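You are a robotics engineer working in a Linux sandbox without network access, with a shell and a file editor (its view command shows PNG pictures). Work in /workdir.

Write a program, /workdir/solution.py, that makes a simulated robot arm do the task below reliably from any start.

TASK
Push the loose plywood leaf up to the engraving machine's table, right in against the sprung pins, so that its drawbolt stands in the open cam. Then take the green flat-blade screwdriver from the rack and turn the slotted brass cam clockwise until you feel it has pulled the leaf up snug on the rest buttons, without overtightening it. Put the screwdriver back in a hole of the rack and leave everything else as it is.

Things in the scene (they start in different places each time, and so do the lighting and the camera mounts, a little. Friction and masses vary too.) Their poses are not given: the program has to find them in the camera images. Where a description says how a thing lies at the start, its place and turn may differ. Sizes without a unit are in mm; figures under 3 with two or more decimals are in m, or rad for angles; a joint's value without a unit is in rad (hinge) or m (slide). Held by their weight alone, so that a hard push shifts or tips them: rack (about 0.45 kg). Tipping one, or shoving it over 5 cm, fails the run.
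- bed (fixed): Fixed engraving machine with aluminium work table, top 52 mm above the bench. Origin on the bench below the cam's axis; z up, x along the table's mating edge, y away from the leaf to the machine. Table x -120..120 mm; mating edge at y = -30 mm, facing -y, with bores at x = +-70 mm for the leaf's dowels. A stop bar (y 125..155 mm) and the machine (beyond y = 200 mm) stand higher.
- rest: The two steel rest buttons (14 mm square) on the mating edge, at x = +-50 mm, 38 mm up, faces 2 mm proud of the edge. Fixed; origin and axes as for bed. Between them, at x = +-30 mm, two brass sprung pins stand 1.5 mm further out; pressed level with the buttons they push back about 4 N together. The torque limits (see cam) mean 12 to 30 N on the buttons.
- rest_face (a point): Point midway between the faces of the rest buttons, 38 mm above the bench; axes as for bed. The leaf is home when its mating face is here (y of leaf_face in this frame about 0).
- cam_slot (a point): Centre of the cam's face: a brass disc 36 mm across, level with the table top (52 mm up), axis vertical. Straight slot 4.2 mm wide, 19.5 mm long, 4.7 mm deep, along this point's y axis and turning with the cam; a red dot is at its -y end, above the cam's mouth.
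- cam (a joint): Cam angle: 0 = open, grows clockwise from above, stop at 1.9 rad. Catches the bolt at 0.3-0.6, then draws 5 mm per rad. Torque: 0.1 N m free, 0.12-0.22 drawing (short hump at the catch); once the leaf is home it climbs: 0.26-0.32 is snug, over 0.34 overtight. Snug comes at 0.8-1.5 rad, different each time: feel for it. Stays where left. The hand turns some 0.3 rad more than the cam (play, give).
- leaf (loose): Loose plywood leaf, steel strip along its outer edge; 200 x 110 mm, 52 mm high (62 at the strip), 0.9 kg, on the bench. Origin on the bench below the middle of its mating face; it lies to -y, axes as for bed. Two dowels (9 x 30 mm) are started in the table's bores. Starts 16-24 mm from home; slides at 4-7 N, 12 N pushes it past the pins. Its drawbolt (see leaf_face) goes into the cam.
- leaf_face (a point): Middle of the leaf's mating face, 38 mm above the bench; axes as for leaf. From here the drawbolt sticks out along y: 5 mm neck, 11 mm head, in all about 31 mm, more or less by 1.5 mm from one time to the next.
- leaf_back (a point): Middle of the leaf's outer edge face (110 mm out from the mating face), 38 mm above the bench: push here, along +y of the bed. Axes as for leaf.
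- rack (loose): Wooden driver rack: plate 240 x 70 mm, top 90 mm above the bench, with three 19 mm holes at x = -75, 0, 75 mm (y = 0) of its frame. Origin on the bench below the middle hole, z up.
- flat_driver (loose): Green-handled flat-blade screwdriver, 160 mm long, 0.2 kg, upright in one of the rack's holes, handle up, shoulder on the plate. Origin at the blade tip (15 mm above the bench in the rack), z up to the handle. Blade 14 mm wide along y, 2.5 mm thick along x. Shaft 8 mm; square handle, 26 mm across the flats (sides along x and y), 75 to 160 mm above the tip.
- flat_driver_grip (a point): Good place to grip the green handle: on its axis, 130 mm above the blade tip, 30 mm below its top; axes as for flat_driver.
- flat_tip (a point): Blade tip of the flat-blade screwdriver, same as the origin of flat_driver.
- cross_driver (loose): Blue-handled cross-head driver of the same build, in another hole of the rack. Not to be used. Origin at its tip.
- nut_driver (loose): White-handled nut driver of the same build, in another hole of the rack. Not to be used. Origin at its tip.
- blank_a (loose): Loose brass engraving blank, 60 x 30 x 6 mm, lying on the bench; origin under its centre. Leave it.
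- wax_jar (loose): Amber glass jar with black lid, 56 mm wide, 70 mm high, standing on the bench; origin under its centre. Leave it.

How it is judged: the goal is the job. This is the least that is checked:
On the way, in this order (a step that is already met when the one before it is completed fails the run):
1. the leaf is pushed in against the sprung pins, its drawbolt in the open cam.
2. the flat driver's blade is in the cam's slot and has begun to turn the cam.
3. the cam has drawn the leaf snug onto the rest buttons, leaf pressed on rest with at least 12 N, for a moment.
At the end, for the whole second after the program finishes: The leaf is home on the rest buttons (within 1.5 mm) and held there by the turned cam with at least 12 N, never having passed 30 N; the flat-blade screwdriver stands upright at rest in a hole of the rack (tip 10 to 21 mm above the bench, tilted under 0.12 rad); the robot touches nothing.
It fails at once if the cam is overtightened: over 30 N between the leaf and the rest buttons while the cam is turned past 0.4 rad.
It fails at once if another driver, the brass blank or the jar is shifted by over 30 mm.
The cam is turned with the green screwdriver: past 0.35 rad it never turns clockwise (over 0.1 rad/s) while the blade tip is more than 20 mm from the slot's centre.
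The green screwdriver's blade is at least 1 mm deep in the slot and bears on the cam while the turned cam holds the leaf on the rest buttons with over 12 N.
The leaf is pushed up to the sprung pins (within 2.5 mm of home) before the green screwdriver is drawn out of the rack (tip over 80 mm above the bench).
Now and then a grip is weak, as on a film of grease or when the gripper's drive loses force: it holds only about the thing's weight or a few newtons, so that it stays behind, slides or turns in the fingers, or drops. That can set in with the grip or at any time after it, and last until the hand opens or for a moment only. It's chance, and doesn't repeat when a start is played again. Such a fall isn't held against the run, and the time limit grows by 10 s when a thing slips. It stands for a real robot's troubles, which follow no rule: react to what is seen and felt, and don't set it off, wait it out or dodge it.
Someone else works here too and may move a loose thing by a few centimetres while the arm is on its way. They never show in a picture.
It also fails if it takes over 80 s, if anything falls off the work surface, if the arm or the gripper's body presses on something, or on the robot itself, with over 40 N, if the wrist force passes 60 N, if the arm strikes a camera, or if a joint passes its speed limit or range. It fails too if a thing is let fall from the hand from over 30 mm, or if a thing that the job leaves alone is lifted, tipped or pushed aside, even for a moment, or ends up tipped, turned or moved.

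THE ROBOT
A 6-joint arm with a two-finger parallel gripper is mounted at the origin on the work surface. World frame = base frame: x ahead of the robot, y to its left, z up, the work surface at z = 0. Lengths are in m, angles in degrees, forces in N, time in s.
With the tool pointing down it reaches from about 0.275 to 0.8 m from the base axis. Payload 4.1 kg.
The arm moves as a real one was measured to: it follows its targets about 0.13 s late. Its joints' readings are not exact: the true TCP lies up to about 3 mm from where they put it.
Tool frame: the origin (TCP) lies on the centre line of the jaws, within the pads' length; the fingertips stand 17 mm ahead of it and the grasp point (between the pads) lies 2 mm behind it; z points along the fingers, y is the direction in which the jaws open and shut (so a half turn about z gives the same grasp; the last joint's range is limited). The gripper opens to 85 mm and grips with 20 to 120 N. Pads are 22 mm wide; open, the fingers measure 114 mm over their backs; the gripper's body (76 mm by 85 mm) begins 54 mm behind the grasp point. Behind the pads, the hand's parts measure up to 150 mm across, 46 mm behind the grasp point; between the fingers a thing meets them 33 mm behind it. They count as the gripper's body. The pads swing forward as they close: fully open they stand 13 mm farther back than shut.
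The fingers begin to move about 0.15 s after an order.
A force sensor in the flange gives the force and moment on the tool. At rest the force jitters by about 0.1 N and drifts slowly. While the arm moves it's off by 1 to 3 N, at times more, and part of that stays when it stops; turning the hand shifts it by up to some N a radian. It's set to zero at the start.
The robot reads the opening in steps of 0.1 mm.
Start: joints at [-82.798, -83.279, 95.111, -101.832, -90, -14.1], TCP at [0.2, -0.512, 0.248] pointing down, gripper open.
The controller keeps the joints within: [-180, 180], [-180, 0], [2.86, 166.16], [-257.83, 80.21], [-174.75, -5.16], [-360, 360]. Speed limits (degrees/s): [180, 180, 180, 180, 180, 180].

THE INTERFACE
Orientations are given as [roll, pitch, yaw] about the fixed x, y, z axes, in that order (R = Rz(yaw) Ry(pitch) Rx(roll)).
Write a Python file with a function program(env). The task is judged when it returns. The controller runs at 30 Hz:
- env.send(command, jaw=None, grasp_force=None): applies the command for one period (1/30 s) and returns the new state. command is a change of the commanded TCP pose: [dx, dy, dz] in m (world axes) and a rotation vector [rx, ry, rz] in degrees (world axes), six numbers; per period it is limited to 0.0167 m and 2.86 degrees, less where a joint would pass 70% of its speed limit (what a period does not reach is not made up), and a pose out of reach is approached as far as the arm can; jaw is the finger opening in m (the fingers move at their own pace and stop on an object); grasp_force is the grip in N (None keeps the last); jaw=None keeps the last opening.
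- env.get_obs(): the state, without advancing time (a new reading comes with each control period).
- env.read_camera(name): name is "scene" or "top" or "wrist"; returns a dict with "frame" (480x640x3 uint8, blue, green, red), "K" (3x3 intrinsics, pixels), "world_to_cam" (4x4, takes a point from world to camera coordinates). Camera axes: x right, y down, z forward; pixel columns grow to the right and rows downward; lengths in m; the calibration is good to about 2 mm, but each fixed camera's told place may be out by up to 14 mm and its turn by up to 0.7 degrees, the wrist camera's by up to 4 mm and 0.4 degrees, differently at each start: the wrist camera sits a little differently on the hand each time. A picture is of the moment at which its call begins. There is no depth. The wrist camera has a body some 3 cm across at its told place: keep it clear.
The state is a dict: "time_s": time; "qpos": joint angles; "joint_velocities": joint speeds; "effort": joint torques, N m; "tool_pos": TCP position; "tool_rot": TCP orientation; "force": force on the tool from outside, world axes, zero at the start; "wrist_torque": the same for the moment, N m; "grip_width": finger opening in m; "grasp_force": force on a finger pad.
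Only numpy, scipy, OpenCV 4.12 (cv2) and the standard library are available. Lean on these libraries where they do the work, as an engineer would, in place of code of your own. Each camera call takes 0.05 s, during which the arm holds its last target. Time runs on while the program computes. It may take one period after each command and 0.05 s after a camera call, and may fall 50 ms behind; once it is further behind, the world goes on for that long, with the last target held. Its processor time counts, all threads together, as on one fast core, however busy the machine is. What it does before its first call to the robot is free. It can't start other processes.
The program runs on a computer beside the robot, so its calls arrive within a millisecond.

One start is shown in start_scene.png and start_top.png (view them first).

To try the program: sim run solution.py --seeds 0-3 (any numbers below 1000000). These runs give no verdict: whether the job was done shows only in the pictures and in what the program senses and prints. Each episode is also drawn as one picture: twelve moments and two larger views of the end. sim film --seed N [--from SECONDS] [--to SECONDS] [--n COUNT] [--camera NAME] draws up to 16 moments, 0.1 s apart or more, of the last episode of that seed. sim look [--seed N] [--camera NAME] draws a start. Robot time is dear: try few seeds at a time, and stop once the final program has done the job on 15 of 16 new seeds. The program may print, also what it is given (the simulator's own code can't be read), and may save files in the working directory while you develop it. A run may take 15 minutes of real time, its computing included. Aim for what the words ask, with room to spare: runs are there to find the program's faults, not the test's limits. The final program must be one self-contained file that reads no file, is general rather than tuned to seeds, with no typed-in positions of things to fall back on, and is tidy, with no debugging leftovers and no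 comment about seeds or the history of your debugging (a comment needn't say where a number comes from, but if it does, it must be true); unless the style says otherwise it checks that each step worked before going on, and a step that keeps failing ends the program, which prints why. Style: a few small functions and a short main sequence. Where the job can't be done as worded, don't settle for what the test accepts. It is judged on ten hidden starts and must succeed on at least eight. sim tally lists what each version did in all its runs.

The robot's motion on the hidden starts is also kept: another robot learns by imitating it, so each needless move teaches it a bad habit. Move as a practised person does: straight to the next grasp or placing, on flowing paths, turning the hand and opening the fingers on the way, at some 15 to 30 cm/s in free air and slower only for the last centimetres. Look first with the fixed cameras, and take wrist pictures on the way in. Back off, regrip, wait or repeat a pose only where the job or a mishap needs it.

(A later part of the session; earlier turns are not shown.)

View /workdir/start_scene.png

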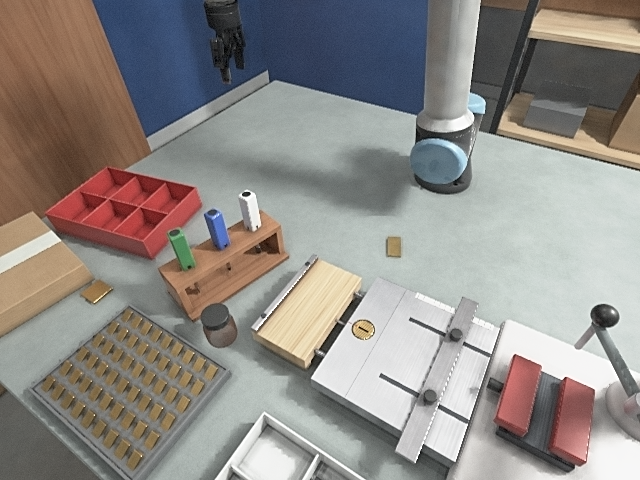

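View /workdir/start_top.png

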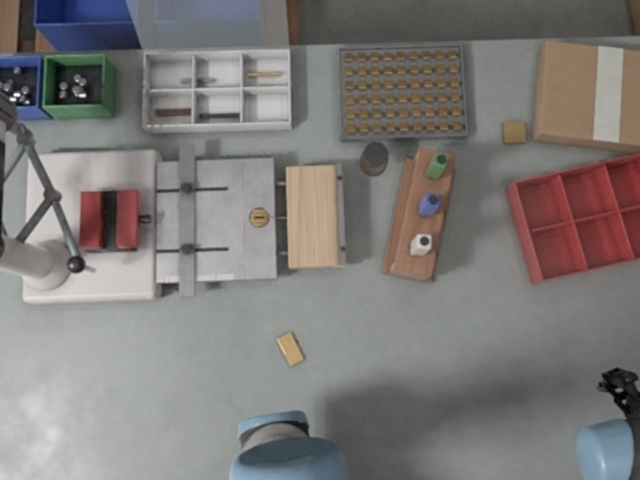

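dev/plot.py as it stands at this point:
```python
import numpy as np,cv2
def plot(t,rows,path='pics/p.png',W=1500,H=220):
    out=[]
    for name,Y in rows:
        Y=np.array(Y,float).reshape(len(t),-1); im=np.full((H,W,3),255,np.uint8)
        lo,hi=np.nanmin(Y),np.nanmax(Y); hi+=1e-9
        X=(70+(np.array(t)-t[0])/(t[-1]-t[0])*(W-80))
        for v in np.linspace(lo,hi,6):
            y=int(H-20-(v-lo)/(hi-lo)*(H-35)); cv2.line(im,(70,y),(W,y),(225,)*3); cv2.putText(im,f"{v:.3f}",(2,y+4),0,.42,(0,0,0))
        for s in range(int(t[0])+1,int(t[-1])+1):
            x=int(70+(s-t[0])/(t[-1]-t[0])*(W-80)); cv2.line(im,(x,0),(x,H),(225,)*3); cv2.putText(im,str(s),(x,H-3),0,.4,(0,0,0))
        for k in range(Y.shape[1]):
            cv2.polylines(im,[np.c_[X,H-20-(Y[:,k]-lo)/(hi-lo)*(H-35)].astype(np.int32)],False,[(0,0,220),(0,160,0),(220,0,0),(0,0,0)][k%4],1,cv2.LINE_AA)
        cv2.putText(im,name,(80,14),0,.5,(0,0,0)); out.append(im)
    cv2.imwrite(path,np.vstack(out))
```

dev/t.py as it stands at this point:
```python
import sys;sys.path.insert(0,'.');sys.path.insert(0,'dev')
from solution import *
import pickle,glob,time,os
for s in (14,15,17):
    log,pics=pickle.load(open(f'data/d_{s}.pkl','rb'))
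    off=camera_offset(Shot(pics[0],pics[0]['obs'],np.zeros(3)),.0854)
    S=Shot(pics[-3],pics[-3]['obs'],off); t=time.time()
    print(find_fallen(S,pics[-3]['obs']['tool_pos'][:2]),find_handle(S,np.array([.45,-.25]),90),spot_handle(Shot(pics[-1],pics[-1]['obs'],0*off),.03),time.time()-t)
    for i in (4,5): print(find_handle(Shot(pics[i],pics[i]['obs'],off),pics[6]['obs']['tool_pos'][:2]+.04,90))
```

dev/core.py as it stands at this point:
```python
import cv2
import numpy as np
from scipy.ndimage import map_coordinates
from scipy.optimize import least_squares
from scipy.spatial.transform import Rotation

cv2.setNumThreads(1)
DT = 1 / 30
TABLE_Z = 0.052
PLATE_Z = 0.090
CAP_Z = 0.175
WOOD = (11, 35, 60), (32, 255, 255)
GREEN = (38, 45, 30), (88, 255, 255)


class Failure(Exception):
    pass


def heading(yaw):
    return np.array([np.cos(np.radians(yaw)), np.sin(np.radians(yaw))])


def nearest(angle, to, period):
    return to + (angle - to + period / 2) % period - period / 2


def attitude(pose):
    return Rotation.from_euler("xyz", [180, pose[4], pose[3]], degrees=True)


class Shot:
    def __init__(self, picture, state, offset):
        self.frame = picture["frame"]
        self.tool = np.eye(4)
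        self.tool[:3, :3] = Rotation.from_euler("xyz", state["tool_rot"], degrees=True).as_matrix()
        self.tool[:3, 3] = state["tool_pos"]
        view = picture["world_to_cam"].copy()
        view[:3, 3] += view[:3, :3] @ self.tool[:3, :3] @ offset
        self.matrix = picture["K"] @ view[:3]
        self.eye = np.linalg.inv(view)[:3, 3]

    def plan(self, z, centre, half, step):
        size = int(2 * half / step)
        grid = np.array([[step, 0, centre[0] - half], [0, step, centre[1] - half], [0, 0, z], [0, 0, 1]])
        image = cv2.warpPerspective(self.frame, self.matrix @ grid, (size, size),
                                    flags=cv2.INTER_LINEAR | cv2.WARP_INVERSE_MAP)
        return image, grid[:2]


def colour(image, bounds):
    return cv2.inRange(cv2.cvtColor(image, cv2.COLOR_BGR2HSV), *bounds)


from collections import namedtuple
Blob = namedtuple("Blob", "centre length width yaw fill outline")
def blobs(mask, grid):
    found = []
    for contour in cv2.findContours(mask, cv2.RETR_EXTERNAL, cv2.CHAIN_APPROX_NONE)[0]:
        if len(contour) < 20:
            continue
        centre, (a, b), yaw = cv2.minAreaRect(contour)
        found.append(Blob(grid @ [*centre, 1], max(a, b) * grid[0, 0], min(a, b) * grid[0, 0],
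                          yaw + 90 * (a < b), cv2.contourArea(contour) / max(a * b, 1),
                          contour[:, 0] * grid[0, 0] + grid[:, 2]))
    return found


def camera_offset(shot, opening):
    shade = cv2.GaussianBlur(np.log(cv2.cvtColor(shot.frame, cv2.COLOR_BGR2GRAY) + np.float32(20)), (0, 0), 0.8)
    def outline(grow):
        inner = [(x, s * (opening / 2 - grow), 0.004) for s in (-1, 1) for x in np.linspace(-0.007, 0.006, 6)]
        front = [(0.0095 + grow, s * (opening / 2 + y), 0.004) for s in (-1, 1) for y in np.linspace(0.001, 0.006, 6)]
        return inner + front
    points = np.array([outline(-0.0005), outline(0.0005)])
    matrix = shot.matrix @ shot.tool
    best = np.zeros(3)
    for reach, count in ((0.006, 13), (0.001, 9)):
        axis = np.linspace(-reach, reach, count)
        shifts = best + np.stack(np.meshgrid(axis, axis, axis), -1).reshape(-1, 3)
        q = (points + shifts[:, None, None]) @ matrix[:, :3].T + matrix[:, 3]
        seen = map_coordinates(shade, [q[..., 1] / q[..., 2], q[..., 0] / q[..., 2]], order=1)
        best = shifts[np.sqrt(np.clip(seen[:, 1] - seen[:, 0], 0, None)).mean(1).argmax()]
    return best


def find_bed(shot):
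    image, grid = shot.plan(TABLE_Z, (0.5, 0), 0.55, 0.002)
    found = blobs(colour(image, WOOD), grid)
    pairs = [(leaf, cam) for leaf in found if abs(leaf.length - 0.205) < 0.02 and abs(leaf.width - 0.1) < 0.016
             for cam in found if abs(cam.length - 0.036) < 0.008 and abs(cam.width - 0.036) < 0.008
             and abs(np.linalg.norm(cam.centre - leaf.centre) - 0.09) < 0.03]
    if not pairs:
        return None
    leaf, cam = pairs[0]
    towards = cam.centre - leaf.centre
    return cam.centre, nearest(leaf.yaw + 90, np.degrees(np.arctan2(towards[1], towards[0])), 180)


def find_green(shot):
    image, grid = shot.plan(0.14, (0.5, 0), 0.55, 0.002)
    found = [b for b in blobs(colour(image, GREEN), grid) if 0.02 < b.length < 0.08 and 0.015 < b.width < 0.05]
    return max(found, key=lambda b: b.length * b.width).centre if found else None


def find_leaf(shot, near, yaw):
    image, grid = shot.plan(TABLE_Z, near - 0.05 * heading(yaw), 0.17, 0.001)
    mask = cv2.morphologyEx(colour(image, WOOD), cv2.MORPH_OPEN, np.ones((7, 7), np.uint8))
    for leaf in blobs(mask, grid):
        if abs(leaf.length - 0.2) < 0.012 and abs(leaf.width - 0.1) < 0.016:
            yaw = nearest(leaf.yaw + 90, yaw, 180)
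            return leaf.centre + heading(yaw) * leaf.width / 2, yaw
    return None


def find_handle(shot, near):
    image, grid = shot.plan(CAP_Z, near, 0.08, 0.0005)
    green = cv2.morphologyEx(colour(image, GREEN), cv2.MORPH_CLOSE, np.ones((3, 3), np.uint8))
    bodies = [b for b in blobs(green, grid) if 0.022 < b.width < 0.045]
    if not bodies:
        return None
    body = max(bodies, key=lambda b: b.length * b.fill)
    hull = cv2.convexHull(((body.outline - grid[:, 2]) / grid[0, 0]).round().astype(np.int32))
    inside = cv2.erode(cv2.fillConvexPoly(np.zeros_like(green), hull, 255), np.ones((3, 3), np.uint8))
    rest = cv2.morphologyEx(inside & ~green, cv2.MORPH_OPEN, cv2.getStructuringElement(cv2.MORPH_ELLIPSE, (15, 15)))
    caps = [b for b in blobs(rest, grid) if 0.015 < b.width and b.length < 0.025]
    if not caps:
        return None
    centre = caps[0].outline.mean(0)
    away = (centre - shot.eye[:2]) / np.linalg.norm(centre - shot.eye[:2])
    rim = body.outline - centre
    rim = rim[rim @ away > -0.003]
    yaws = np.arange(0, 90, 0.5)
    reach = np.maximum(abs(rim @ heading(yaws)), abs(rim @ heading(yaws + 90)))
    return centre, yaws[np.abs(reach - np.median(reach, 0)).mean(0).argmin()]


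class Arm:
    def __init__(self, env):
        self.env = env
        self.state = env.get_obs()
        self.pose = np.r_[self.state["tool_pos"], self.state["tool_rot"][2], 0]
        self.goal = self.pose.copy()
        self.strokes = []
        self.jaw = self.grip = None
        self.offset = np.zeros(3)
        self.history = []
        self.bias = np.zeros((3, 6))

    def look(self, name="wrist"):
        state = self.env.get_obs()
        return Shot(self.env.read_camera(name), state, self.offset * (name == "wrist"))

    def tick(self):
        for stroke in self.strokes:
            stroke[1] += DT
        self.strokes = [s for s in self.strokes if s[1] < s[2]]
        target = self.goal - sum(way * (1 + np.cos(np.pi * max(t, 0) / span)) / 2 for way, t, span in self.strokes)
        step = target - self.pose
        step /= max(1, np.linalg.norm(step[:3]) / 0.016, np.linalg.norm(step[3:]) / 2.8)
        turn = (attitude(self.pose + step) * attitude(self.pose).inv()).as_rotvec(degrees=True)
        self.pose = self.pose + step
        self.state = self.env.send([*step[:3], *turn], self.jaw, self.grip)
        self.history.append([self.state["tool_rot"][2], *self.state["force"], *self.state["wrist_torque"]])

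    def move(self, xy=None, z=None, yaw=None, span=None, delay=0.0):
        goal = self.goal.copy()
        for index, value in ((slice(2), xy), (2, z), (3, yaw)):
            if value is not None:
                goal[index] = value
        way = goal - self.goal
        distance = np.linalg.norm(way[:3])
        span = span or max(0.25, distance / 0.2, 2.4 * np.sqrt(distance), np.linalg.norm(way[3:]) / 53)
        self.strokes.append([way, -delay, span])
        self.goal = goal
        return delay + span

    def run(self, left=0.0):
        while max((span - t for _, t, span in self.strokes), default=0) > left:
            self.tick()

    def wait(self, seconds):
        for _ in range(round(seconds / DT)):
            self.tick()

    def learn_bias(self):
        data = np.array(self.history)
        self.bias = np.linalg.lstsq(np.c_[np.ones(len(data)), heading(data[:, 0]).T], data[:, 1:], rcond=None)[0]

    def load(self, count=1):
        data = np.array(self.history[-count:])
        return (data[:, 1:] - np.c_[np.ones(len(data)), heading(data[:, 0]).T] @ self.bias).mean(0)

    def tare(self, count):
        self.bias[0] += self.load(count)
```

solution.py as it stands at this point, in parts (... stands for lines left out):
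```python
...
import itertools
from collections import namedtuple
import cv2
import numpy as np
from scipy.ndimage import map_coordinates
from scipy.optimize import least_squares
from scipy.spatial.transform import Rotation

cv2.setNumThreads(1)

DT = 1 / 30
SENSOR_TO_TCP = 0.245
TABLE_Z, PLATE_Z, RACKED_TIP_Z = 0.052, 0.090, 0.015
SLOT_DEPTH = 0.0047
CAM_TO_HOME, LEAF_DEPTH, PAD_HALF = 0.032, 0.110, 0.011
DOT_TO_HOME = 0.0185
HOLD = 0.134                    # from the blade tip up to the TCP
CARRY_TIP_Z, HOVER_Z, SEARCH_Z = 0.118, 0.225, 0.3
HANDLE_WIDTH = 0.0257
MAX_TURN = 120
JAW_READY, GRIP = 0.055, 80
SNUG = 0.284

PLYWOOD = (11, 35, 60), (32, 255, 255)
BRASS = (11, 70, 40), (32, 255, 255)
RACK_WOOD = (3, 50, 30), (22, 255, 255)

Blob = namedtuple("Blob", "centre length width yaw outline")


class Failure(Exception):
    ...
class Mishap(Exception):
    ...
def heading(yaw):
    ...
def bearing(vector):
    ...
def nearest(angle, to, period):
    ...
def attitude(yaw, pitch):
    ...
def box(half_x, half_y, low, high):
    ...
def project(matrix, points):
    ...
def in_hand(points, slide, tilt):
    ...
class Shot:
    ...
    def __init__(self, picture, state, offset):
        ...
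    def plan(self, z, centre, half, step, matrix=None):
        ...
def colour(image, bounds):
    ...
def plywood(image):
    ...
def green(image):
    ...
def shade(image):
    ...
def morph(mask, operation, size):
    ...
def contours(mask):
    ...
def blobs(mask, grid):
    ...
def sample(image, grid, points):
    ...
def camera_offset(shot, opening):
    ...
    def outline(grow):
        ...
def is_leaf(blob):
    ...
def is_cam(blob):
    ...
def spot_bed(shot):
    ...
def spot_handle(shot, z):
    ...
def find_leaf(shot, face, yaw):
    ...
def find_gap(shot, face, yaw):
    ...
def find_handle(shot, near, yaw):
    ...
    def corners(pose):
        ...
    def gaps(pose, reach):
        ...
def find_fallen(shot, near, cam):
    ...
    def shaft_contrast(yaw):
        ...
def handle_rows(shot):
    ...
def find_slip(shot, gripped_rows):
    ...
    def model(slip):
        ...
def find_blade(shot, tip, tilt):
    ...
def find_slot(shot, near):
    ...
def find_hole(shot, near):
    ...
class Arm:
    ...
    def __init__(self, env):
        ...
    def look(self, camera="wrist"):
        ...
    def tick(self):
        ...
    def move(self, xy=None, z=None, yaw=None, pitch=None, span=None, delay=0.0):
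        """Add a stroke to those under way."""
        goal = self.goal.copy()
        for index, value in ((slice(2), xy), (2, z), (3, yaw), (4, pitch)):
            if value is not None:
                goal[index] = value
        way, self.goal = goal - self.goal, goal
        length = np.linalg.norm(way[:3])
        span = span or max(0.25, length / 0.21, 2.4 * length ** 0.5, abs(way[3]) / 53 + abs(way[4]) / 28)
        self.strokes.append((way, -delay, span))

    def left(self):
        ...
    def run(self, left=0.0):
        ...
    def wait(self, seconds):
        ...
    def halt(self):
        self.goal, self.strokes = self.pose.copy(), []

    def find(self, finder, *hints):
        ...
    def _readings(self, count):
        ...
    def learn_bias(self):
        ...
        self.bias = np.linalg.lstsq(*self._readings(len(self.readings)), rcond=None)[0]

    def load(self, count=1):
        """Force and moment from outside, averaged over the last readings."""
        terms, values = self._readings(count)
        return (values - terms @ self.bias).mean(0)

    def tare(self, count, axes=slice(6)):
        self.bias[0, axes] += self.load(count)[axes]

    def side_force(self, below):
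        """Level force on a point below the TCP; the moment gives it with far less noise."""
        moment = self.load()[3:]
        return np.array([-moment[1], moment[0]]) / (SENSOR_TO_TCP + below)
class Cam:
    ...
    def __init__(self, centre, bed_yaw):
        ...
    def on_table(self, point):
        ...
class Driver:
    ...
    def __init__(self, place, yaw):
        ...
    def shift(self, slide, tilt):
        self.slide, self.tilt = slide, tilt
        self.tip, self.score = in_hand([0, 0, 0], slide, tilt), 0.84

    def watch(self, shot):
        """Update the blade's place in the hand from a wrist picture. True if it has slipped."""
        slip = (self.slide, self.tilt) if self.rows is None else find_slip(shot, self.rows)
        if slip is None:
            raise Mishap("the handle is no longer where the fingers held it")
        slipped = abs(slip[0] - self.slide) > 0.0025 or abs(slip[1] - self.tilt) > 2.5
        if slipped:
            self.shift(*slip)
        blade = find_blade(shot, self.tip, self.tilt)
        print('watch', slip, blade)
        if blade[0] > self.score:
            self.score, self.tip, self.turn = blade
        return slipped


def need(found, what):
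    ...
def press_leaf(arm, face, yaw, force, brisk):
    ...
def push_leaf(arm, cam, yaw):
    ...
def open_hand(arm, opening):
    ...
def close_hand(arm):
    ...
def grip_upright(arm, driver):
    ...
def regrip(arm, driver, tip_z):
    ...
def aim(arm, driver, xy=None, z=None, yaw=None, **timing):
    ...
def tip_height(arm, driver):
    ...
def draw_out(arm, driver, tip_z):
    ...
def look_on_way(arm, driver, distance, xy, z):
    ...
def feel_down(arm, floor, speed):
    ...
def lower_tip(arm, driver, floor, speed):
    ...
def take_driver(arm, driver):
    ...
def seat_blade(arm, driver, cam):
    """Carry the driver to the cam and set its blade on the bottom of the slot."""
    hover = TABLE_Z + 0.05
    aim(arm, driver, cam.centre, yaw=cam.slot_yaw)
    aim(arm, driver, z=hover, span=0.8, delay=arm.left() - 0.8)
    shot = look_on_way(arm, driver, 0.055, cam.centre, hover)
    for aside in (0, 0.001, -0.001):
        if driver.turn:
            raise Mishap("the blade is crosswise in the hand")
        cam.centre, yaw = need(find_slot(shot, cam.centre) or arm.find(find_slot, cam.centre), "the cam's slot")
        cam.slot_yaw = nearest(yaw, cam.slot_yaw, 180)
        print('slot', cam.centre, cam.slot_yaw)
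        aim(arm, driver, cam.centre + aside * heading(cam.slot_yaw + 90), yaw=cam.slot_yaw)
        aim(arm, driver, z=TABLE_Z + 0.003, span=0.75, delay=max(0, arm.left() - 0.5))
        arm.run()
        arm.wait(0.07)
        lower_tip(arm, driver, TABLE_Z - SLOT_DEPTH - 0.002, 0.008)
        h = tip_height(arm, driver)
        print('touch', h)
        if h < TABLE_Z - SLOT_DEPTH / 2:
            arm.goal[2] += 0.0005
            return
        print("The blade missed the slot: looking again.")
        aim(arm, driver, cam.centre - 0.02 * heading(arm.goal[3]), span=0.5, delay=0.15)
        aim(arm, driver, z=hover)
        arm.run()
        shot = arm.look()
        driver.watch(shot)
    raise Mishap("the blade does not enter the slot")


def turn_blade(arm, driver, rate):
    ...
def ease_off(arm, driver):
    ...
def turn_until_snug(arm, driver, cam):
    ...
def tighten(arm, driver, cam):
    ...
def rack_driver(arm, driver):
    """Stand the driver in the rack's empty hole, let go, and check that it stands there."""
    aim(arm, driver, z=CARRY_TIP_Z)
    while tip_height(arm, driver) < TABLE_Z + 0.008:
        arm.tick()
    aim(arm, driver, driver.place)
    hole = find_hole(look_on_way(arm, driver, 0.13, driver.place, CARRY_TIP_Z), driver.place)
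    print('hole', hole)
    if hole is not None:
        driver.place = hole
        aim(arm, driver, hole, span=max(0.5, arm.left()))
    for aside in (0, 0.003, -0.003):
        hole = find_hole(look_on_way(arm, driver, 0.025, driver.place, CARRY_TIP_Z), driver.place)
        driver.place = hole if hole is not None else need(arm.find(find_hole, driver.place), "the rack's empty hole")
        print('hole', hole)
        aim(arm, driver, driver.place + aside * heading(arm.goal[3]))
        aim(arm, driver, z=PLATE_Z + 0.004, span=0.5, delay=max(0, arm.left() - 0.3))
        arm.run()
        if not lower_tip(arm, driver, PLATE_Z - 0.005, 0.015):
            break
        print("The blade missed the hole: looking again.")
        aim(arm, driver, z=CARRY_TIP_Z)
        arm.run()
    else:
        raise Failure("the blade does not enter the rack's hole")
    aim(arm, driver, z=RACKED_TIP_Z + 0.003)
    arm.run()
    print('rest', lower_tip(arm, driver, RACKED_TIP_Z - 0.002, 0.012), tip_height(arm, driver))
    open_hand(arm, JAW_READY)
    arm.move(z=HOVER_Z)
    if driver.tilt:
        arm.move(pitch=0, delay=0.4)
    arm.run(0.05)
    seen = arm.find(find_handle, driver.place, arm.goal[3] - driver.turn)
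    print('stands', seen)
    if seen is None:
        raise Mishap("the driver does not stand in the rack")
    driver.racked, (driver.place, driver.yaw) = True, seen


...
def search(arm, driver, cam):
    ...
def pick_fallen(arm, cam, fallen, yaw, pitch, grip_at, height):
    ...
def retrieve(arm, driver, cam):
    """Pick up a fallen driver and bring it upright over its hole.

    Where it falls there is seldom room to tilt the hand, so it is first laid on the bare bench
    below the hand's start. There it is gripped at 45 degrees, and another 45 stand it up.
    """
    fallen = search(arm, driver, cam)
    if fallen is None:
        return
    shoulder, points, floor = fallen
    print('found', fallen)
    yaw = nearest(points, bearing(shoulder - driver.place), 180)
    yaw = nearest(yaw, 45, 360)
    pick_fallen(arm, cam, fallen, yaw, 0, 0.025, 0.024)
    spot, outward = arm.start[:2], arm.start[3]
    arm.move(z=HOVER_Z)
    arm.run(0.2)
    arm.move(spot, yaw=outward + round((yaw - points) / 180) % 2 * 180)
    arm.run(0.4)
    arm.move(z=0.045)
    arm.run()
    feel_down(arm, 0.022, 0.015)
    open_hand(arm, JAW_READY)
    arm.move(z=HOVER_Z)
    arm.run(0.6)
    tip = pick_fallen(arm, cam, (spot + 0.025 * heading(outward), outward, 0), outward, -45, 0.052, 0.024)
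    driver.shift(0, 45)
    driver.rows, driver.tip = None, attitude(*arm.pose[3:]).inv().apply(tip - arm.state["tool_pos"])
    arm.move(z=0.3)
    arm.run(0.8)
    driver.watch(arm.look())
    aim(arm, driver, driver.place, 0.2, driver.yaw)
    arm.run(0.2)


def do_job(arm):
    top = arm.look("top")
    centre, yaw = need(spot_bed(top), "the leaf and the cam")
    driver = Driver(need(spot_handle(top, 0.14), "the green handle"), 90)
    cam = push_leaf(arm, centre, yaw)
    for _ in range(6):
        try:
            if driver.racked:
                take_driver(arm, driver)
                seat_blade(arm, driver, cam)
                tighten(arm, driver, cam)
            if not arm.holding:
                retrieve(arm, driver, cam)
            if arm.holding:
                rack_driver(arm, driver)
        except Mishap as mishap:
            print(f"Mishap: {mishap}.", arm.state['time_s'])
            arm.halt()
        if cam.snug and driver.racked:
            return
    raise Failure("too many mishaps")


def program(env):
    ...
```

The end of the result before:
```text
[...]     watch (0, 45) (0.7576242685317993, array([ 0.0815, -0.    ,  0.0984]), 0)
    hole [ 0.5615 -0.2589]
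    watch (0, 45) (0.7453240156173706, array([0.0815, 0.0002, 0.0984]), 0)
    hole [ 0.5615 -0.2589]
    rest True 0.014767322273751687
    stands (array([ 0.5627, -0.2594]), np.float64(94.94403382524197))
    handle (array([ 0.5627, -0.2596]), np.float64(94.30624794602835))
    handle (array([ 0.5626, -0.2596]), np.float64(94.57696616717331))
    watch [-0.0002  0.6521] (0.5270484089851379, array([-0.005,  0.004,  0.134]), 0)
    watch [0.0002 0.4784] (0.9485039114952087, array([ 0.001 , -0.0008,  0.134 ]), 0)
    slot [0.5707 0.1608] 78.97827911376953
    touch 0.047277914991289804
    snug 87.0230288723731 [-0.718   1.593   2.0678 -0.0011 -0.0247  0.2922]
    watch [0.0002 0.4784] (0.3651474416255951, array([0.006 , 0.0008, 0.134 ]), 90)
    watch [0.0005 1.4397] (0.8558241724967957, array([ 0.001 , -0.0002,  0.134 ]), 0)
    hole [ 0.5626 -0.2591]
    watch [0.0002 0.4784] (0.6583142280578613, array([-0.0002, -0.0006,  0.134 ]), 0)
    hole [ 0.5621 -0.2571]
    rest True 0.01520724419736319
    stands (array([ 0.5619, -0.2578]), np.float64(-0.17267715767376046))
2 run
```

```bash
cd /workdir; cat > dev/t.py <<'E'
import sys;sys.path.insert(0,'.');sys.path.insert(0,'dev')
from solution import *
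from plot import plot
import pickle,glob,time,os
np.set_printoptions(precision=1,suppress=True,linewidth=160)
for f in sorted(glob.glob('data/[abcd]_*.pkl')):
    log,pics=pickle.load(open(f,'rb'))
    if len(pics)<10: continue
    off=camera_offset(Shot(pics[0],pics[0]['obs'],np.zeros(3)),.0854)
    top=Shot(pics[1],pics[1]['obs'],np.zeros(3)); cam,yaw=spot_bed(top); g=spot_handle(top,.14)
    face,y=find_leaf(Shot(pics[2],pics[2]['obs'],off),cam-.052*heading(yaw),yaw)
    grip=next(l for l in log if l['grasp_force']>20 and l['grip_width']>.02)
    print(f,((grip['tool_pos'][:2]-g)-(face-cam+.052*heading(yaw)))*1e3)
log,pics=pickle.load(open('data/c_13.pkl','rb'))
g=lambda k:np.array([l[k] for l in log]); t=g('time_s'); v=np.diff(g('tool_pos'),axis=0)/np.diff(t)[:,None]
plot(t[1:],[('speed',np.linalg.norm(v,axis=1)),('v',v),('z',g('tool_pos')[1:,2]),('yaw',g('tool_rot')[1:,2]),('w',g('grip_width')[1:])],W=1900)
print(np.diff(t)[np.diff(t)>.04]*1e3)
E
python3 dev/t.py
```

View /workdir/pics/p.png

```text
data/a_2.pkl [ 0.3 -0. ]
data/a_4.pkl [ 7.  -6.2]
data/b_10.pkl [ 6.8 -2.7]
data/b_11.pkl [-2.9 -4.7]
data/b_12.pkl [3.1 0.9]
data/b_5.pkl [ 4.  -2.4]
data/b_6.pkl [ 2.9 -3.7]
data/b_7.pkl [-0.7 -3.5]
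data/b_8.pkl [3.2 3.6]
data/c_13.pkl [ 0.7 -2.6]
data/c_9.pkl [ 2.  -4.9]
data/d_14.pkl [-2.   1.2]
data/d_15.pkl [-3.2  3.1]
data/d_17.pkl [-0.9  0.5]
[83.4 83.3 83.4 83.3 83.3 83.4 83.3 83.3 83.3 83.3 83.3 83.3]
```

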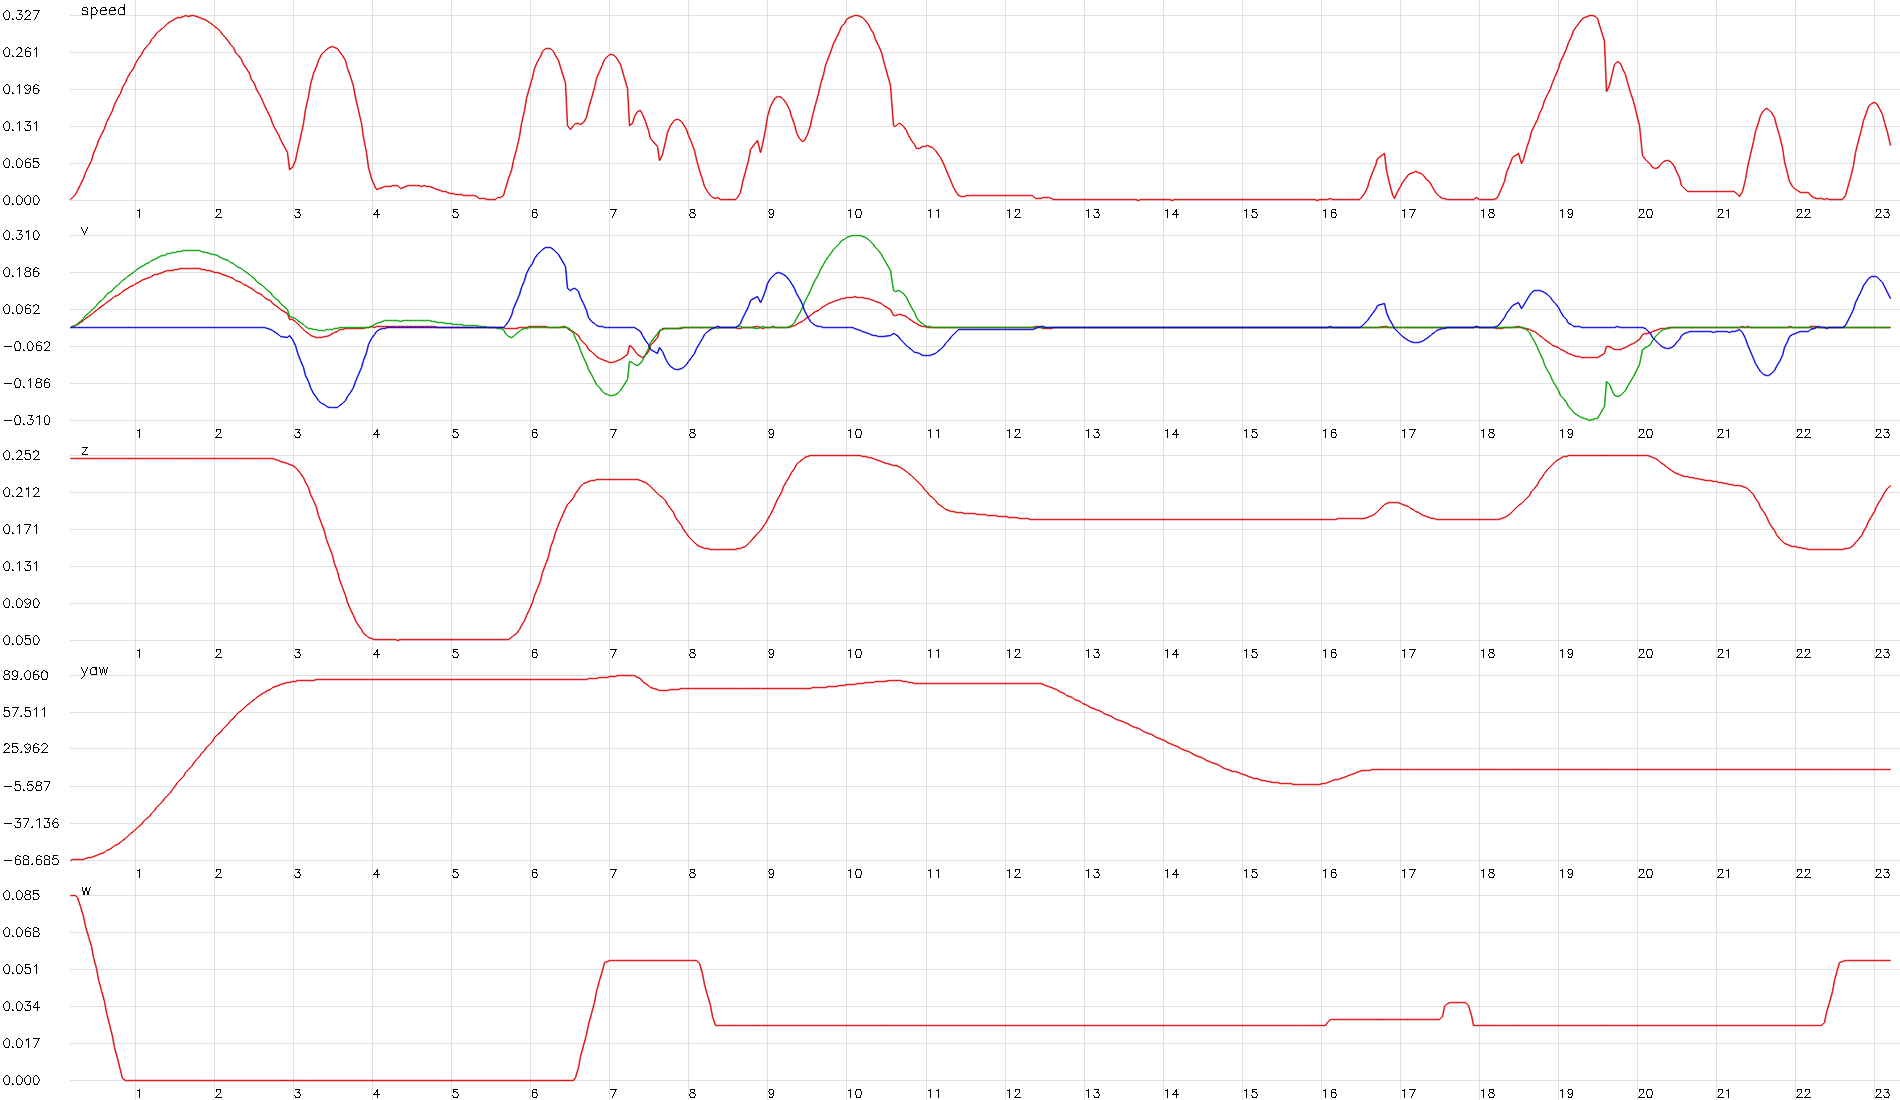

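```bash
cd /workdir; python3 - <<'E'
exec(open('dev/ed.py').read())
import re
s=re.sub(r"\n *print\('(watch|gap|handle|slot|touch|snug|hole|stands|fallen|found)'.*","",s)
sub("print('rest', lower_tip(arm, driver, RACKED_TIP_Z - 0.002, 0.012), tip_height(arm, driver))","lower_tip(arm, driver, RACKED_TIP_Z - 0.002, 0.012)")
sub("        h = tip_height(arm, driver)\n        if h <","        if tip_height(arm, driver) <")
sub(", arm.state['time_s'])",")")
sub("length / 0.21","length / 0.19"); sub("abs(way[3]) / 53 + abs(way[4]) / 28","np.hypot(way[3] / 53, way[4] / 28)")
sub("        slip = (self.slide, self.tilt) if self.rows is None else find_slip(shot, self.rows)","        if self.rows is None:\n            return False\n        slip = find_slip(shot, self.rows)")
sub("    arm.run(0.8)\n    driver.watch(arm.look())\n","    arm.run(0.6)\n")
sub("        self.tip, self.score = in_hand([0, 0, 0], slide, tilt), 0.84","        self.tip, self.score = in_hand([0, 0, 0], slide, tilt), BLADE_MATCH")
sub("    driver.rows, driver.tip = None, attitude","    driver.rows, driver.turn = None, 0\n    driver.tip = attitude")
sub('''        self.goal, self.strokes = self.pose.copy(), []''','''        """Stop where the hand is; a descent is cut short at once."""
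        self.goal, self.strokes = self.pose.copy(), []
        self.goal[2] = max(self.goal[2], self.state["tool_pos"][2])''')
sub('''    driver = Driver(need(spot_handle(top, 0.14), "the green handle"), 90)
    cam = push_leaf(arm, centre, yaw)
''','''    handle = need(spot_handle(top, 0.14), "the green handle")
    cam = push_leaf(arm, centre, yaw)
    driver = Driver(handle + cam.centre - centre, cam.bed_yaw)      # the top camera errs alike at both
''')
between("DT = 1 / 30","PLYWOOD =",'''DT = 1 / 30
SENSOR_TO_TCP, PAD_HALF = 0.245, 0.011
TABLE_Z, PLATE_Z, RACKED_TIP_Z = 0.052, 0.090, 0.015
SLOT_DEPTH, LEAF_DEPTH = 0.0047, 0.110
CAM_TO_HOME, DOT_TO_HOME = 0.032, 0.0185    # from the cam's axis and its red dot to the rest buttons
HANDLE_WIDTH = 0.0257                       # as the gripper reads it
HOLD = 0.134                                # from the blade's tip up to the TCP
CARRY_TIP_Z, HOVER_Z, SEARCH_Z = 0.118, 0.225, 0.3
JAW_READY, GRIP = 0.055, 80
SNUG = 0.285                                # the arm's lag adds about 0.01 N m
MAX_TURN = 120
BLADE_MATCH = 0.84

''')
sub("    def tare(self, count, axes=slice(6)):\n        self.bias[0, axes] += self.load(count)[axes]","    def tare(self, count):\n        self.bias[0] += self.load(count)")
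save()
E
sed -n '/^class Arm/,$p' solution.py; wc -l solution.py
```

```text
class Arm:
    """Moves by overlapping smooth strokes, so that a path flows and can be corrected on the way."""

    def __init__(self, env):
        self.env = env
        self.state = env.get_obs()
        self.pose = np.r_[self.state["tool_pos"], self.state["tool_rot"][2], 0]
        self.start, self.goal = self.pose.copy(), self.pose.copy()
        self.strokes = []
        self.jaw = None
        self.holding = False
        self.readings = []
        self.bias = np.zeros((3, 6))
        self.offset = np.zeros(3)
        self.offset = camera_offset(self.look(), self.state["grip_width"])

    def look(self, camera="wrist"):
        state = self.env.get_obs()
        return Shot(self.env.read_camera(camera), state, self.offset * (camera == "wrist"))

    def tick(self):
        self.strokes = [(way, time + DT, span) for way, time, span in self.strokes if time + DT < span]
        to_go = sum(way * (1 + np.cos(np.pi * max(time, 0) / span)) / 2 for way, time, span in self.strokes)
        step = self.goal - to_go - self.pose
        step /= max(1, np.linalg.norm(step[:3]) / 0.016, np.linalg.norm(step[3:]) / 2.8)
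        turn = attitude(*(self.pose + step)[3:]) * attitude(*self.pose[3:]).inv()
        self.pose = self.pose + step
        self.state = self.env.send([*step[:3], *turn.as_rotvec(degrees=True)], self.jaw, GRIP)
        self.readings.append([self.state["tool_rot"][2], *self.state["force"], *self.state["wrist_torque"]])
        if self.holding and self.state["grip_width"] < 0.02:
            self.holding = False
            raise Mishap("the driver fell out of the fingers")

    def move(self, xy=None, z=None, yaw=None, pitch=None, span=None, delay=0.0):
        """Add a stroke to those under way."""
        goal = self.goal.copy()
        for index, value in ((slice(2), xy), (2, z), (3, yaw), (4, pitch)):
            if value is not None:
                goal[index] = value
        way, self.goal = goal - self.goal, goal
        length = np.linalg.norm(way[:3])
        span = span or max(0.25, length / 0.19, 2.4 * length ** 0.5, np.hypot(way[3] / 53, way[4] / 28))
        self.strokes.append((way, -delay, span))

    def left(self):
        return max((span - time for _, time, span in self.strokes), default=0)

    def run(self, left=0.0):
        while self.left() > left:
            self.tick()

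    def wait(self, seconds):
        for _ in range(round(seconds / DT)):
            self.tick()

    def halt(self):
        """Stop where the hand is; a descent is cut short at once."""
        self.goal, self.strokes = self.pose.copy(), []
        self.goal[2] = max(self.goal[2], self.state["tool_pos"][2])

    def find(self, finder, *hints):
        """Try the wrist camera now, and twice more as the motion runs out."""
        for pause in (0.15, 0.25, 0):
            found = finder(self.look(), *hints)
            if found is not None:
                return found
            self.wait(pause)
        return None

    def _readings(self, count):
        data = np.array(self.readings[-count:])
        return np.c_[np.ones(len(data)), heading(data[:, 0]).T], data[:, 1:]

    def learn_bias(self):
        """Fit how the force sensor's zero shifts as the hand turns, from the free motion so far."""
        self.bias = np.linalg.lstsq(*self._readings(len(self.readings)), rcond=None)[0]

    def load(self, count=1):
        """Force and moment from outside, averaged over the last readings."""
        terms, values = self._readings(count)
        return (values - terms @ self.bias).mean(0)

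    def tare(self, count):
        self.bias[0] += self.load(count)

    def side_force(self, below):
        """Level force on a point below the TCP; the moment gives it with far less noise."""
        moment = self.load()[3:]
        return np.array([-moment[1], moment[0]]) / (SENSOR_TO_TCP + below)


class Cam:
    """What is known of the cam: its centre, the bed's and the slot's direction, and whether it is snug."""

    def __init__(self, centre, bed_yaw):
        self.centre, self.bed_yaw, self.slot_yaw = centre, bed_yaw, bed_yaw
        self.snug = False

    def on_table(self, point):
        """Whether a point lies over the table or the leaf."""
        x, y = (point - self.centre) @ heading(self.bed_yaw - 90), (point - self.centre) @ heading(self.bed_yaw)
        return y > -CAM_TO_HOME - LEAF_DEPTH and abs(x) < (0.12 if y > -CAM_TO_HOME else 0.1)


class Driver:
    """What is known of the flat driver: its hole in the rack, and how it sits in the hand."""

    def __init__(self, place, yaw):
        self.place, self.yaw, self.racked = place, yaw, True
        self.rows, self.turn = None, 0
        self.shift(0, 0)

    def shift(self, slide, tilt):
        self.slide, self.tilt = slide, tilt
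        self.tip, self.score = in_hand([0, 0, 0], slide, tilt), BLADE_MATCH

    def watch(self, shot):
        """Update the blade's place in the hand from a wrist picture. True if it has slipped."""
        if self.rows is None:
            return False
        slip = find_slip(shot, self.rows)
        if slip is None:
            raise Mishap("the handle is no longer where the fingers held it")
        slipped = abs(slip[0] - self.slide) > 0.0025 or abs(slip[1] - self.tilt) > 2.5
        if slipped:
            self.shift(*slip)
        blade = find_blade(shot, self.tip, self.tilt)
        if blade[0] > self.score:
            self.score, self.tip, self.turn = blade
        return slipped


def need(found, what):
    if found is None:
        raise Failure(f"cannot see {what}")
    return found


# ---------------------------------------------------------------- the leaf

def press_leaf(arm, face, yaw, force, brisk):
    """Slide the leaf forward with the shut fingers until it pushes back. Returns where its face is."""
    ahead, reach = heading(yaw), LEAF_DEPTH + PAD_HALF
    while (push := -arm.side_force(0) @ ahead) < force:
        travel = (arm.goal[:2] - face) @ ahead + reach
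        if travel > 0.045:
            raise Failure("the leaf meets no stop")
        speed = 0.006 if push > 8 else np.interp(travel, [brisk, brisk + 0.006], [0.025, 0.009])
        arm.goal[:2] += ahead * speed * DT
        arm.tick()
    arm.wait(0.1)
    return arm.state["tool_pos"][:2] + ahead * reach


def push_leaf(arm, cam, yaw):
    """Push the leaf up to the pins and check the gap on the way up."""
    behind = LEAF_DEPTH + PAD_HALF + 0.008
    face = cam - heading(yaw) * (CAM_TO_HOME + 0.02)
    arm.jaw = 0.0
    arm.move(face - heading(yaw) * behind, yaw=yaw)
    arm.run(0.45)
    arm.move(z=HOVER_Z, span=0.7)
    arm.run(0.45)
    face, yaw = need(arm.find(find_leaf, face, yaw), "the leaf")
    for attempt, (force, brisk) in enumerate(((12, 0.008), (18, -0.012))):
        arm.move(face - heading(yaw) * behind, yaw=yaw, span=0.6)
        arm.move(z=0.05)
        arm.run()
        if attempt == 0:
            arm.learn_bias()
        face = press_leaf(arm, face, yaw, force, brisk)
        arm.move(arm.goal[:2] - heading(yaw) * 0.008)
        arm.move(z=HOVER_Z, delay=0.1)
        arm.run(0.25)
        gap = need(arm.find(find_gap, face, yaw), "the leaf against the table")
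        if gap < 0.0025:
            return Cam(face + heading(yaw) * CAM_TO_HOME, yaw)
    raise Failure(f"the leaf sticks {gap * 1000:.0f} mm from home")


# ---------------------------------------------------------------- holding the driver

def open_hand(arm, opening):
    arm.holding, arm.jaw = False, opening
    arm.wait(0.35)


def close_hand(arm):
    arm.jaw = 0.0
    for _ in range(45):
        width = arm.state["grip_width"]
        arm.tick()
        if arm.state["grasp_force"] > 1 and abs(width - arm.state["grip_width"]) < 0.0002:
            break
    arm.wait(0.1)
    if abs(arm.state["grip_width"] - HANDLE_WIDTH) > 0.0035:
        raise Mishap("the fingers did not close on the handle's flats")
    arm.holding = True


def grip_upright(arm, driver):
    """Close on the standing driver and note how it looks between the fingers."""
    driver.racked = False
    close_hand(arm)
    driver.shift(0, 0)
    driver.rows, driver.turn = handle_rows(arm.look()), 0
    if driver.rows is None:
        raise Mishap("the green handle is not between the fingers")


def regrip(arm, driver, tip_z):
    """Stand the driver on what is under it, open just enough to cage it, and grip it anew."""
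    print("The grip is weak: taking a fresh one.")
    arm.halt()
    arm.wait(0.2)
    driver.watch(arm.look())
    arm.move(z=min(arm.goal[2], arm.goal[2] + tip_z + 0.002 - tip_height(arm, driver)))
    arm.run()
    arm.move(z=tip_z + HOLD, span=0.3, delay=0.2)
    open_hand(arm, HANDLE_WIDTH + 0.01)
    arm.run(0.15)
    grip_upright(arm, driver)


def aim(arm, driver, xy=None, z=None, yaw=None, **timing):
    """Move the blade's tip, rather than the TCP, and keep the driver upright."""
    yaw = arm.goal[3] if yaw is None else yaw
    tip = attitude(yaw, driver.tilt).apply(driver.tip)
    arm.move(None if xy is None else xy - tip[:2], None if z is None else z - tip[2], yaw, driver.tilt, **timing)


def tip_height(arm, driver):
    return arm.state["tool_pos"][2] + attitude(*arm.pose[3:]).apply(driver.tip)[2]


def draw_out(arm, driver, tip_z):
    """Lift the driver from where it stands, checking early on that it comes along."""
    for _ in range(3):
        start = arm.pose[2]
        aim(arm, driver, z=CARRY_TIP_Z, span=0.85)
        while arm.state["tool_pos"][2] < start + 0.007:
            arm.tick()
        if not driver.watch(arm.look()):
            return
        regrip(arm, driver, tip_z)
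    raise Failure("the driver keeps slipping out of the fingers")


def look_on_way(arm, driver, distance, xy, z):
    """Take a picture that far from the goal, and aim the tip afresh if the driver has slipped."""
    while np.linalg.norm(arm.state["tool_pos"][:2] - arm.goal[:2]) > distance and arm.left() > 0:
        arm.tick()
    shot = arm.look()
    if driver.watch(shot):
        aim(arm, driver, xy, z)
    return shot


def feel_down(arm, floor, speed):
    """Lower the TCP slowly, to the floor at most. True if something was met on the way."""
    arm.tare(4)
    while arm.load(2)[2] < 4:
        if arm.state["tool_pos"][2] < floor + 0.0005:
            return False
        arm.goal[2] = max(floor, arm.goal[2] - speed * DT)
        arm.tick()
    arm.goal[2] = arm.state["tool_pos"][2]
    return True


def lower_tip(arm, driver, floor, speed):
    """Feel down with the driver, until its tip is at the floor at most."""
    return feel_down(arm, floor - attitude(*arm.pose[3:]).apply(driver.tip)[2], speed)


def take_driver(arm, driver):
    """Grip the green handle in the rack, following it if the rack is moved, and draw it out."""
    arm.jaw = JAW_READY
    arm.move(driver.place, HOVER_Z, driver.yaw, 0)
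    for _ in range(4):
        arm.run(0.25)
        seen = arm.find(find_handle, driver.place, driver.yaw)
        if seen is None:
            driver.racked = False
            raise Mishap("the green handle is not where it stood")
        driver.place, driver.yaw = seen
        arm.move(driver.place, yaw=driver.yaw)
        arm.run(0.25)
        arm.move(z=RACKED_TIP_Z + HOLD, span=0.8)
        arm.run(0.55)
        seen = find_handle(arm.look(), driver.place, driver.yaw)
        if seen is not None and np.linalg.norm(seen[0] - driver.place) < 0.005:
            driver.place, driver.yaw = seen
            arm.move(driver.place, yaw=driver.yaw)
            arm.run(0.15)
            grip_upright(arm, driver)
            draw_out(arm, driver, RACKED_TIP_Z)
            arm.run(0.22)
            return
        arm.halt()
        arm.move(z=HOVER_Z)
    raise Failure("the green handle does not keep its place")


# ---------------------------------------------------------------- the cam

def seat_blade(arm, driver, cam):
    """Carry the driver to the cam and set its blade on the bottom of the slot."""
    hover = TABLE_Z + 0.05
    aim(arm, driver, cam.centre, yaw=cam.slot_yaw)
    aim(arm, driver, z=hover, span=0.8, delay=arm.left() - 0.8)
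    shot = look_on_way(arm, driver, 0.055, cam.centre, hover)
    for aside in (0, 0.001, -0.001):
        if driver.turn:
            raise Mishap("the blade is crosswise in the hand")
        cam.centre, yaw = need(find_slot(shot, cam.centre) or arm.find(find_slot, cam.centre), "the cam's slot")
        cam.slot_yaw = nearest(yaw, cam.slot_yaw, 180)
        aim(arm, driver, cam.centre + aside * heading(cam.slot_yaw + 90), yaw=cam.slot_yaw)
        aim(arm, driver, z=TABLE_Z + 0.003, span=0.75, delay=max(0, arm.left() - 0.5))
        arm.run()
        arm.wait(0.07)
        lower_tip(arm, driver, TABLE_Z - SLOT_DEPTH - 0.002, 0.008)
        if tip_height(arm, driver) < TABLE_Z - SLOT_DEPTH / 2:
            arm.goal[2] += 0.0005
            return
        print("The blade missed the slot: looking again.")
        aim(arm, driver, cam.centre - 0.02 * heading(arm.goal[3]), span=0.5, delay=0.15)
        aim(arm, driver, z=hover)
        arm.run()
        shot = arm.look()
        driver.watch(shot)
    raise Mishap("the blade does not enter the slot")


def turn_blade(arm, driver, rate):
    """One period of turning about the blade's axis, giving way to any side load on it."""
    before = attitude(*arm.goal[3:]).apply(driver.tip)
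    arm.goal[3] += rate * DT
    arm.goal[:3] += before - attitude(*arm.goal[3:]).apply(driver.tip)
    arm.goal[:2] += np.clip(0.002 * arm.side_force(driver.tip[2]), -0.005, 0.005) * DT
    arm.tick()


def ease_off(arm, driver):
    """Turn back within the play until the blade no longer bears on the slot."""
    for _ in range(15):
        if arm.load(2)[5] < 0.07 and arm.state["grip_width"] < HANDLE_WIDTH + 0.0005:
            break
        turn_blade(arm, driver, 25)


def turn_until_snug(arm, driver, cam):
    """Turn clockwise, slower as the torque nears snug. False if the handle turns in the fingers."""
    start, width = arm.goal[3], arm.state["grip_width"]
    while (torque := arm.load(3)[5]) < SNUG:
        if arm.state["grip_width"] > width + 0.0008:
            return False
        if start - arm.goal[3] > 30 and arm.load(10)[5] < 0.04:
            raise Mishap("the blade turns without the cam")
        if cam.bed_yaw - arm.goal[3] > MAX_TURN:
            raise Mishap("the cam turns on without coming snug")
        turn_blade(arm, driver, -np.clip(170 * (SNUG - torque), 4, 35))
    arm.wait(0.3)
    return True


def tighten(arm, driver, cam):
    for _ in range(4):
        firm = turn_until_snug(arm, driver, cam)
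        cam.snug = firm and arm.load(6)[5] > SNUG - 0.01
        if firm and not cam.snug:
            continue
        ease_off(arm, driver)
        cam.slot_yaw = arm.goal[3]
        if cam.snug:
            draw_out(arm, driver, TABLE_Z - SLOT_DEPTH)
            return
        regrip(arm, driver, TABLE_Z - SLOT_DEPTH)
    raise Mishap("the torque on the cam does not hold")


# ---------------------------------------------------------------- back to the rack

def rack_driver(arm, driver):
    """Stand the driver in the rack's empty hole, let go, and check that it stands there."""
    aim(arm, driver, z=CARRY_TIP_Z)
    while tip_height(arm, driver) < TABLE_Z + 0.008:
        arm.tick()
    aim(arm, driver, driver.place)
    hole = find_hole(look_on_way(arm, driver, 0.13, driver.place, CARRY_TIP_Z), driver.place)
    if hole is not None:
        driver.place = hole
        aim(arm, driver, hole, span=max(0.5, arm.left()))
    for aside in (0, 0.003, -0.003):
        hole = find_hole(look_on_way(arm, driver, 0.025, driver.place, CARRY_TIP_Z), driver.place)
        driver.place = hole if hole is not None else need(arm.find(find_hole, driver.place), "the rack's empty hole")
        aim(arm, driver, driver.place + aside * heading(arm.goal[3]))
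        aim(arm, driver, z=PLATE_Z + 0.004, span=0.5, delay=max(0, arm.left() - 0.3))
        arm.run()
        if not lower_tip(arm, driver, PLATE_Z - 0.005, 0.015):
            break
        print("The blade missed the hole: looking again.")
        aim(arm, driver, z=CARRY_TIP_Z)
        arm.run()
    else:
        raise Failure("the blade does not enter the rack's hole")
    aim(arm, driver, z=RACKED_TIP_Z + 0.003)
    arm.run()
    lower_tip(arm, driver, RACKED_TIP_Z - 0.002, 0.012)
    open_hand(arm, JAW_READY)
    arm.move(z=HOVER_Z)
    if driver.tilt:
        arm.move(pitch=0, delay=0.4)
    arm.run(0.05)
    seen = arm.find(find_handle, driver.place, arm.goal[3] - driver.turn)
    if seen is None:
        raise Mishap("the driver does not stand in the rack")
    driver.racked, (driver.place, driver.yaw) = True, seen


# ---------------------------------------------------------------- after a fall

def search(arm, driver, cam):
    """Look for the driver that is not in the hand. Returns how it lies, or None if it stands in the rack."""
    open_hand(arm, JAW_READY)
    arm.move(z=SEARCH_Z)
    arm.move(pitch=0, delay=0.4)
    arm.run()
    for place in (None, spot_handle(arm.look("scene"), 0.03), driver.place):
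        arm.move(place)
        arm.run()
        shot = arm.look()
        standing = find_handle(shot, driver.place, driver.yaw)
        if standing is not None:
            driver.racked, (driver.place, driver.yaw) = True, standing
            return None
        fallen = find_fallen(shot, arm.goal[:2], cam)
        if fallen is not None:
            return fallen
    raise Failure("cannot find the driver")


def pick_fallen(arm, cam, fallen, yaw, pitch, grip_at, height):
    """Grip the lying handle that far from its shoulder. Returns the blade's tip, in the world."""
    shoulder, points, floor = fallen
    arm.jaw = 0.048
    arm.move(shoulder - 0.06 * heading(yaw), HOVER_Z, yaw)
    arm.run()
    shoulder, seen, floor = need(arm.find(find_fallen, shoulder, cam), "the fallen driver")
    points = nearest(seen, points, 180)
    arm.move(shoulder - grip_at * heading(points), yaw=nearest(points, yaw, 180), pitch=pitch)
    arm.move(z=floor + height + 0.045, delay=max(0.3, arm.left() - 0.6))
    arm.run()
    if feel_down(arm, floor + height, 0.02):
        raise Failure("the hand cannot reach the fallen driver")
    close_hand(arm)
    return np.r_[shoulder + 0.076 * heading(points), floor + 0.013]


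def retrieve(arm, driver, cam):
    """Pick up a fallen driver and bring it upright over its hole.

    Where it falls there is seldom room to tilt the hand, so it is first laid on the bare bench
    below the hand's start. There it is gripped at 45 degrees, and another 45 stand it up.
    """
    fallen = search(arm, driver, cam)
    if fallen is None:
        return
    shoulder, points, floor = fallen
    yaw = nearest(points, bearing(shoulder - driver.place), 180)
    yaw = nearest(yaw, 45, 360)
    pick_fallen(arm, cam, fallen, yaw, 0, 0.025, 0.024)
    spot, outward = arm.start[:2], arm.start[3]
    arm.move(z=HOVER_Z)
    arm.run(0.2)
    arm.move(spot, yaw=outward + round((yaw - points) / 180) % 2 * 180)
    arm.run(0.4)
    arm.move(z=0.045)
    arm.run()
    feel_down(arm, 0.022, 0.015)
    open_hand(arm, JAW_READY)
    arm.move(z=HOVER_Z)
    arm.run(0.6)
    tip = pick_fallen(arm, cam, (spot + 0.025 * heading(outward), outward, 0), outward, -45, 0.052, 0.024)
    driver.shift(0, 45)
    driver.rows, driver.turn = None, 0
    driver.tip = attitude(*arm.pose[3:]).inv().apply(tip - arm.state["tool_pos"])
    arm.move(z=0.3)
    arm.run(0.6)
    aim(arm, driver, driver.place, 0.2, driver.yaw)
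    arm.run(0.2)


def do_job(arm):
    top = arm.look("top")
    centre, yaw = need(spot_bed(top), "the leaf and the cam")
    handle = need(spot_handle(top, 0.14), "the green handle")
    cam = push_leaf(arm, centre, yaw)
    driver = Driver(handle + cam.centre - centre, cam.bed_yaw)      # the top camera errs alike at both
    for _ in range(6):
        try:
            if driver.racked:
                take_driver(arm, driver)
                seat_blade(arm, driver, cam)
                tighten(arm, driver, cam)
            if not arm.holding:
                retrieve(arm, driver, cam)
            if arm.holding:
                rack_driver(arm, driver)
        except Mishap as mishap:
            print(f"Mishap: {mishap}.")
            arm.halt()
        if cam.snug and driver.racked:
            return
    raise Failure("too many mishaps")


def program(env):
    try:
        do_job(Arm(env))
        print("Done: the leaf is drawn snug and the driver is back in the rack.")
    except Failure as failure:
        print(f"Stopped: {failure}.")
850 solution.py
```

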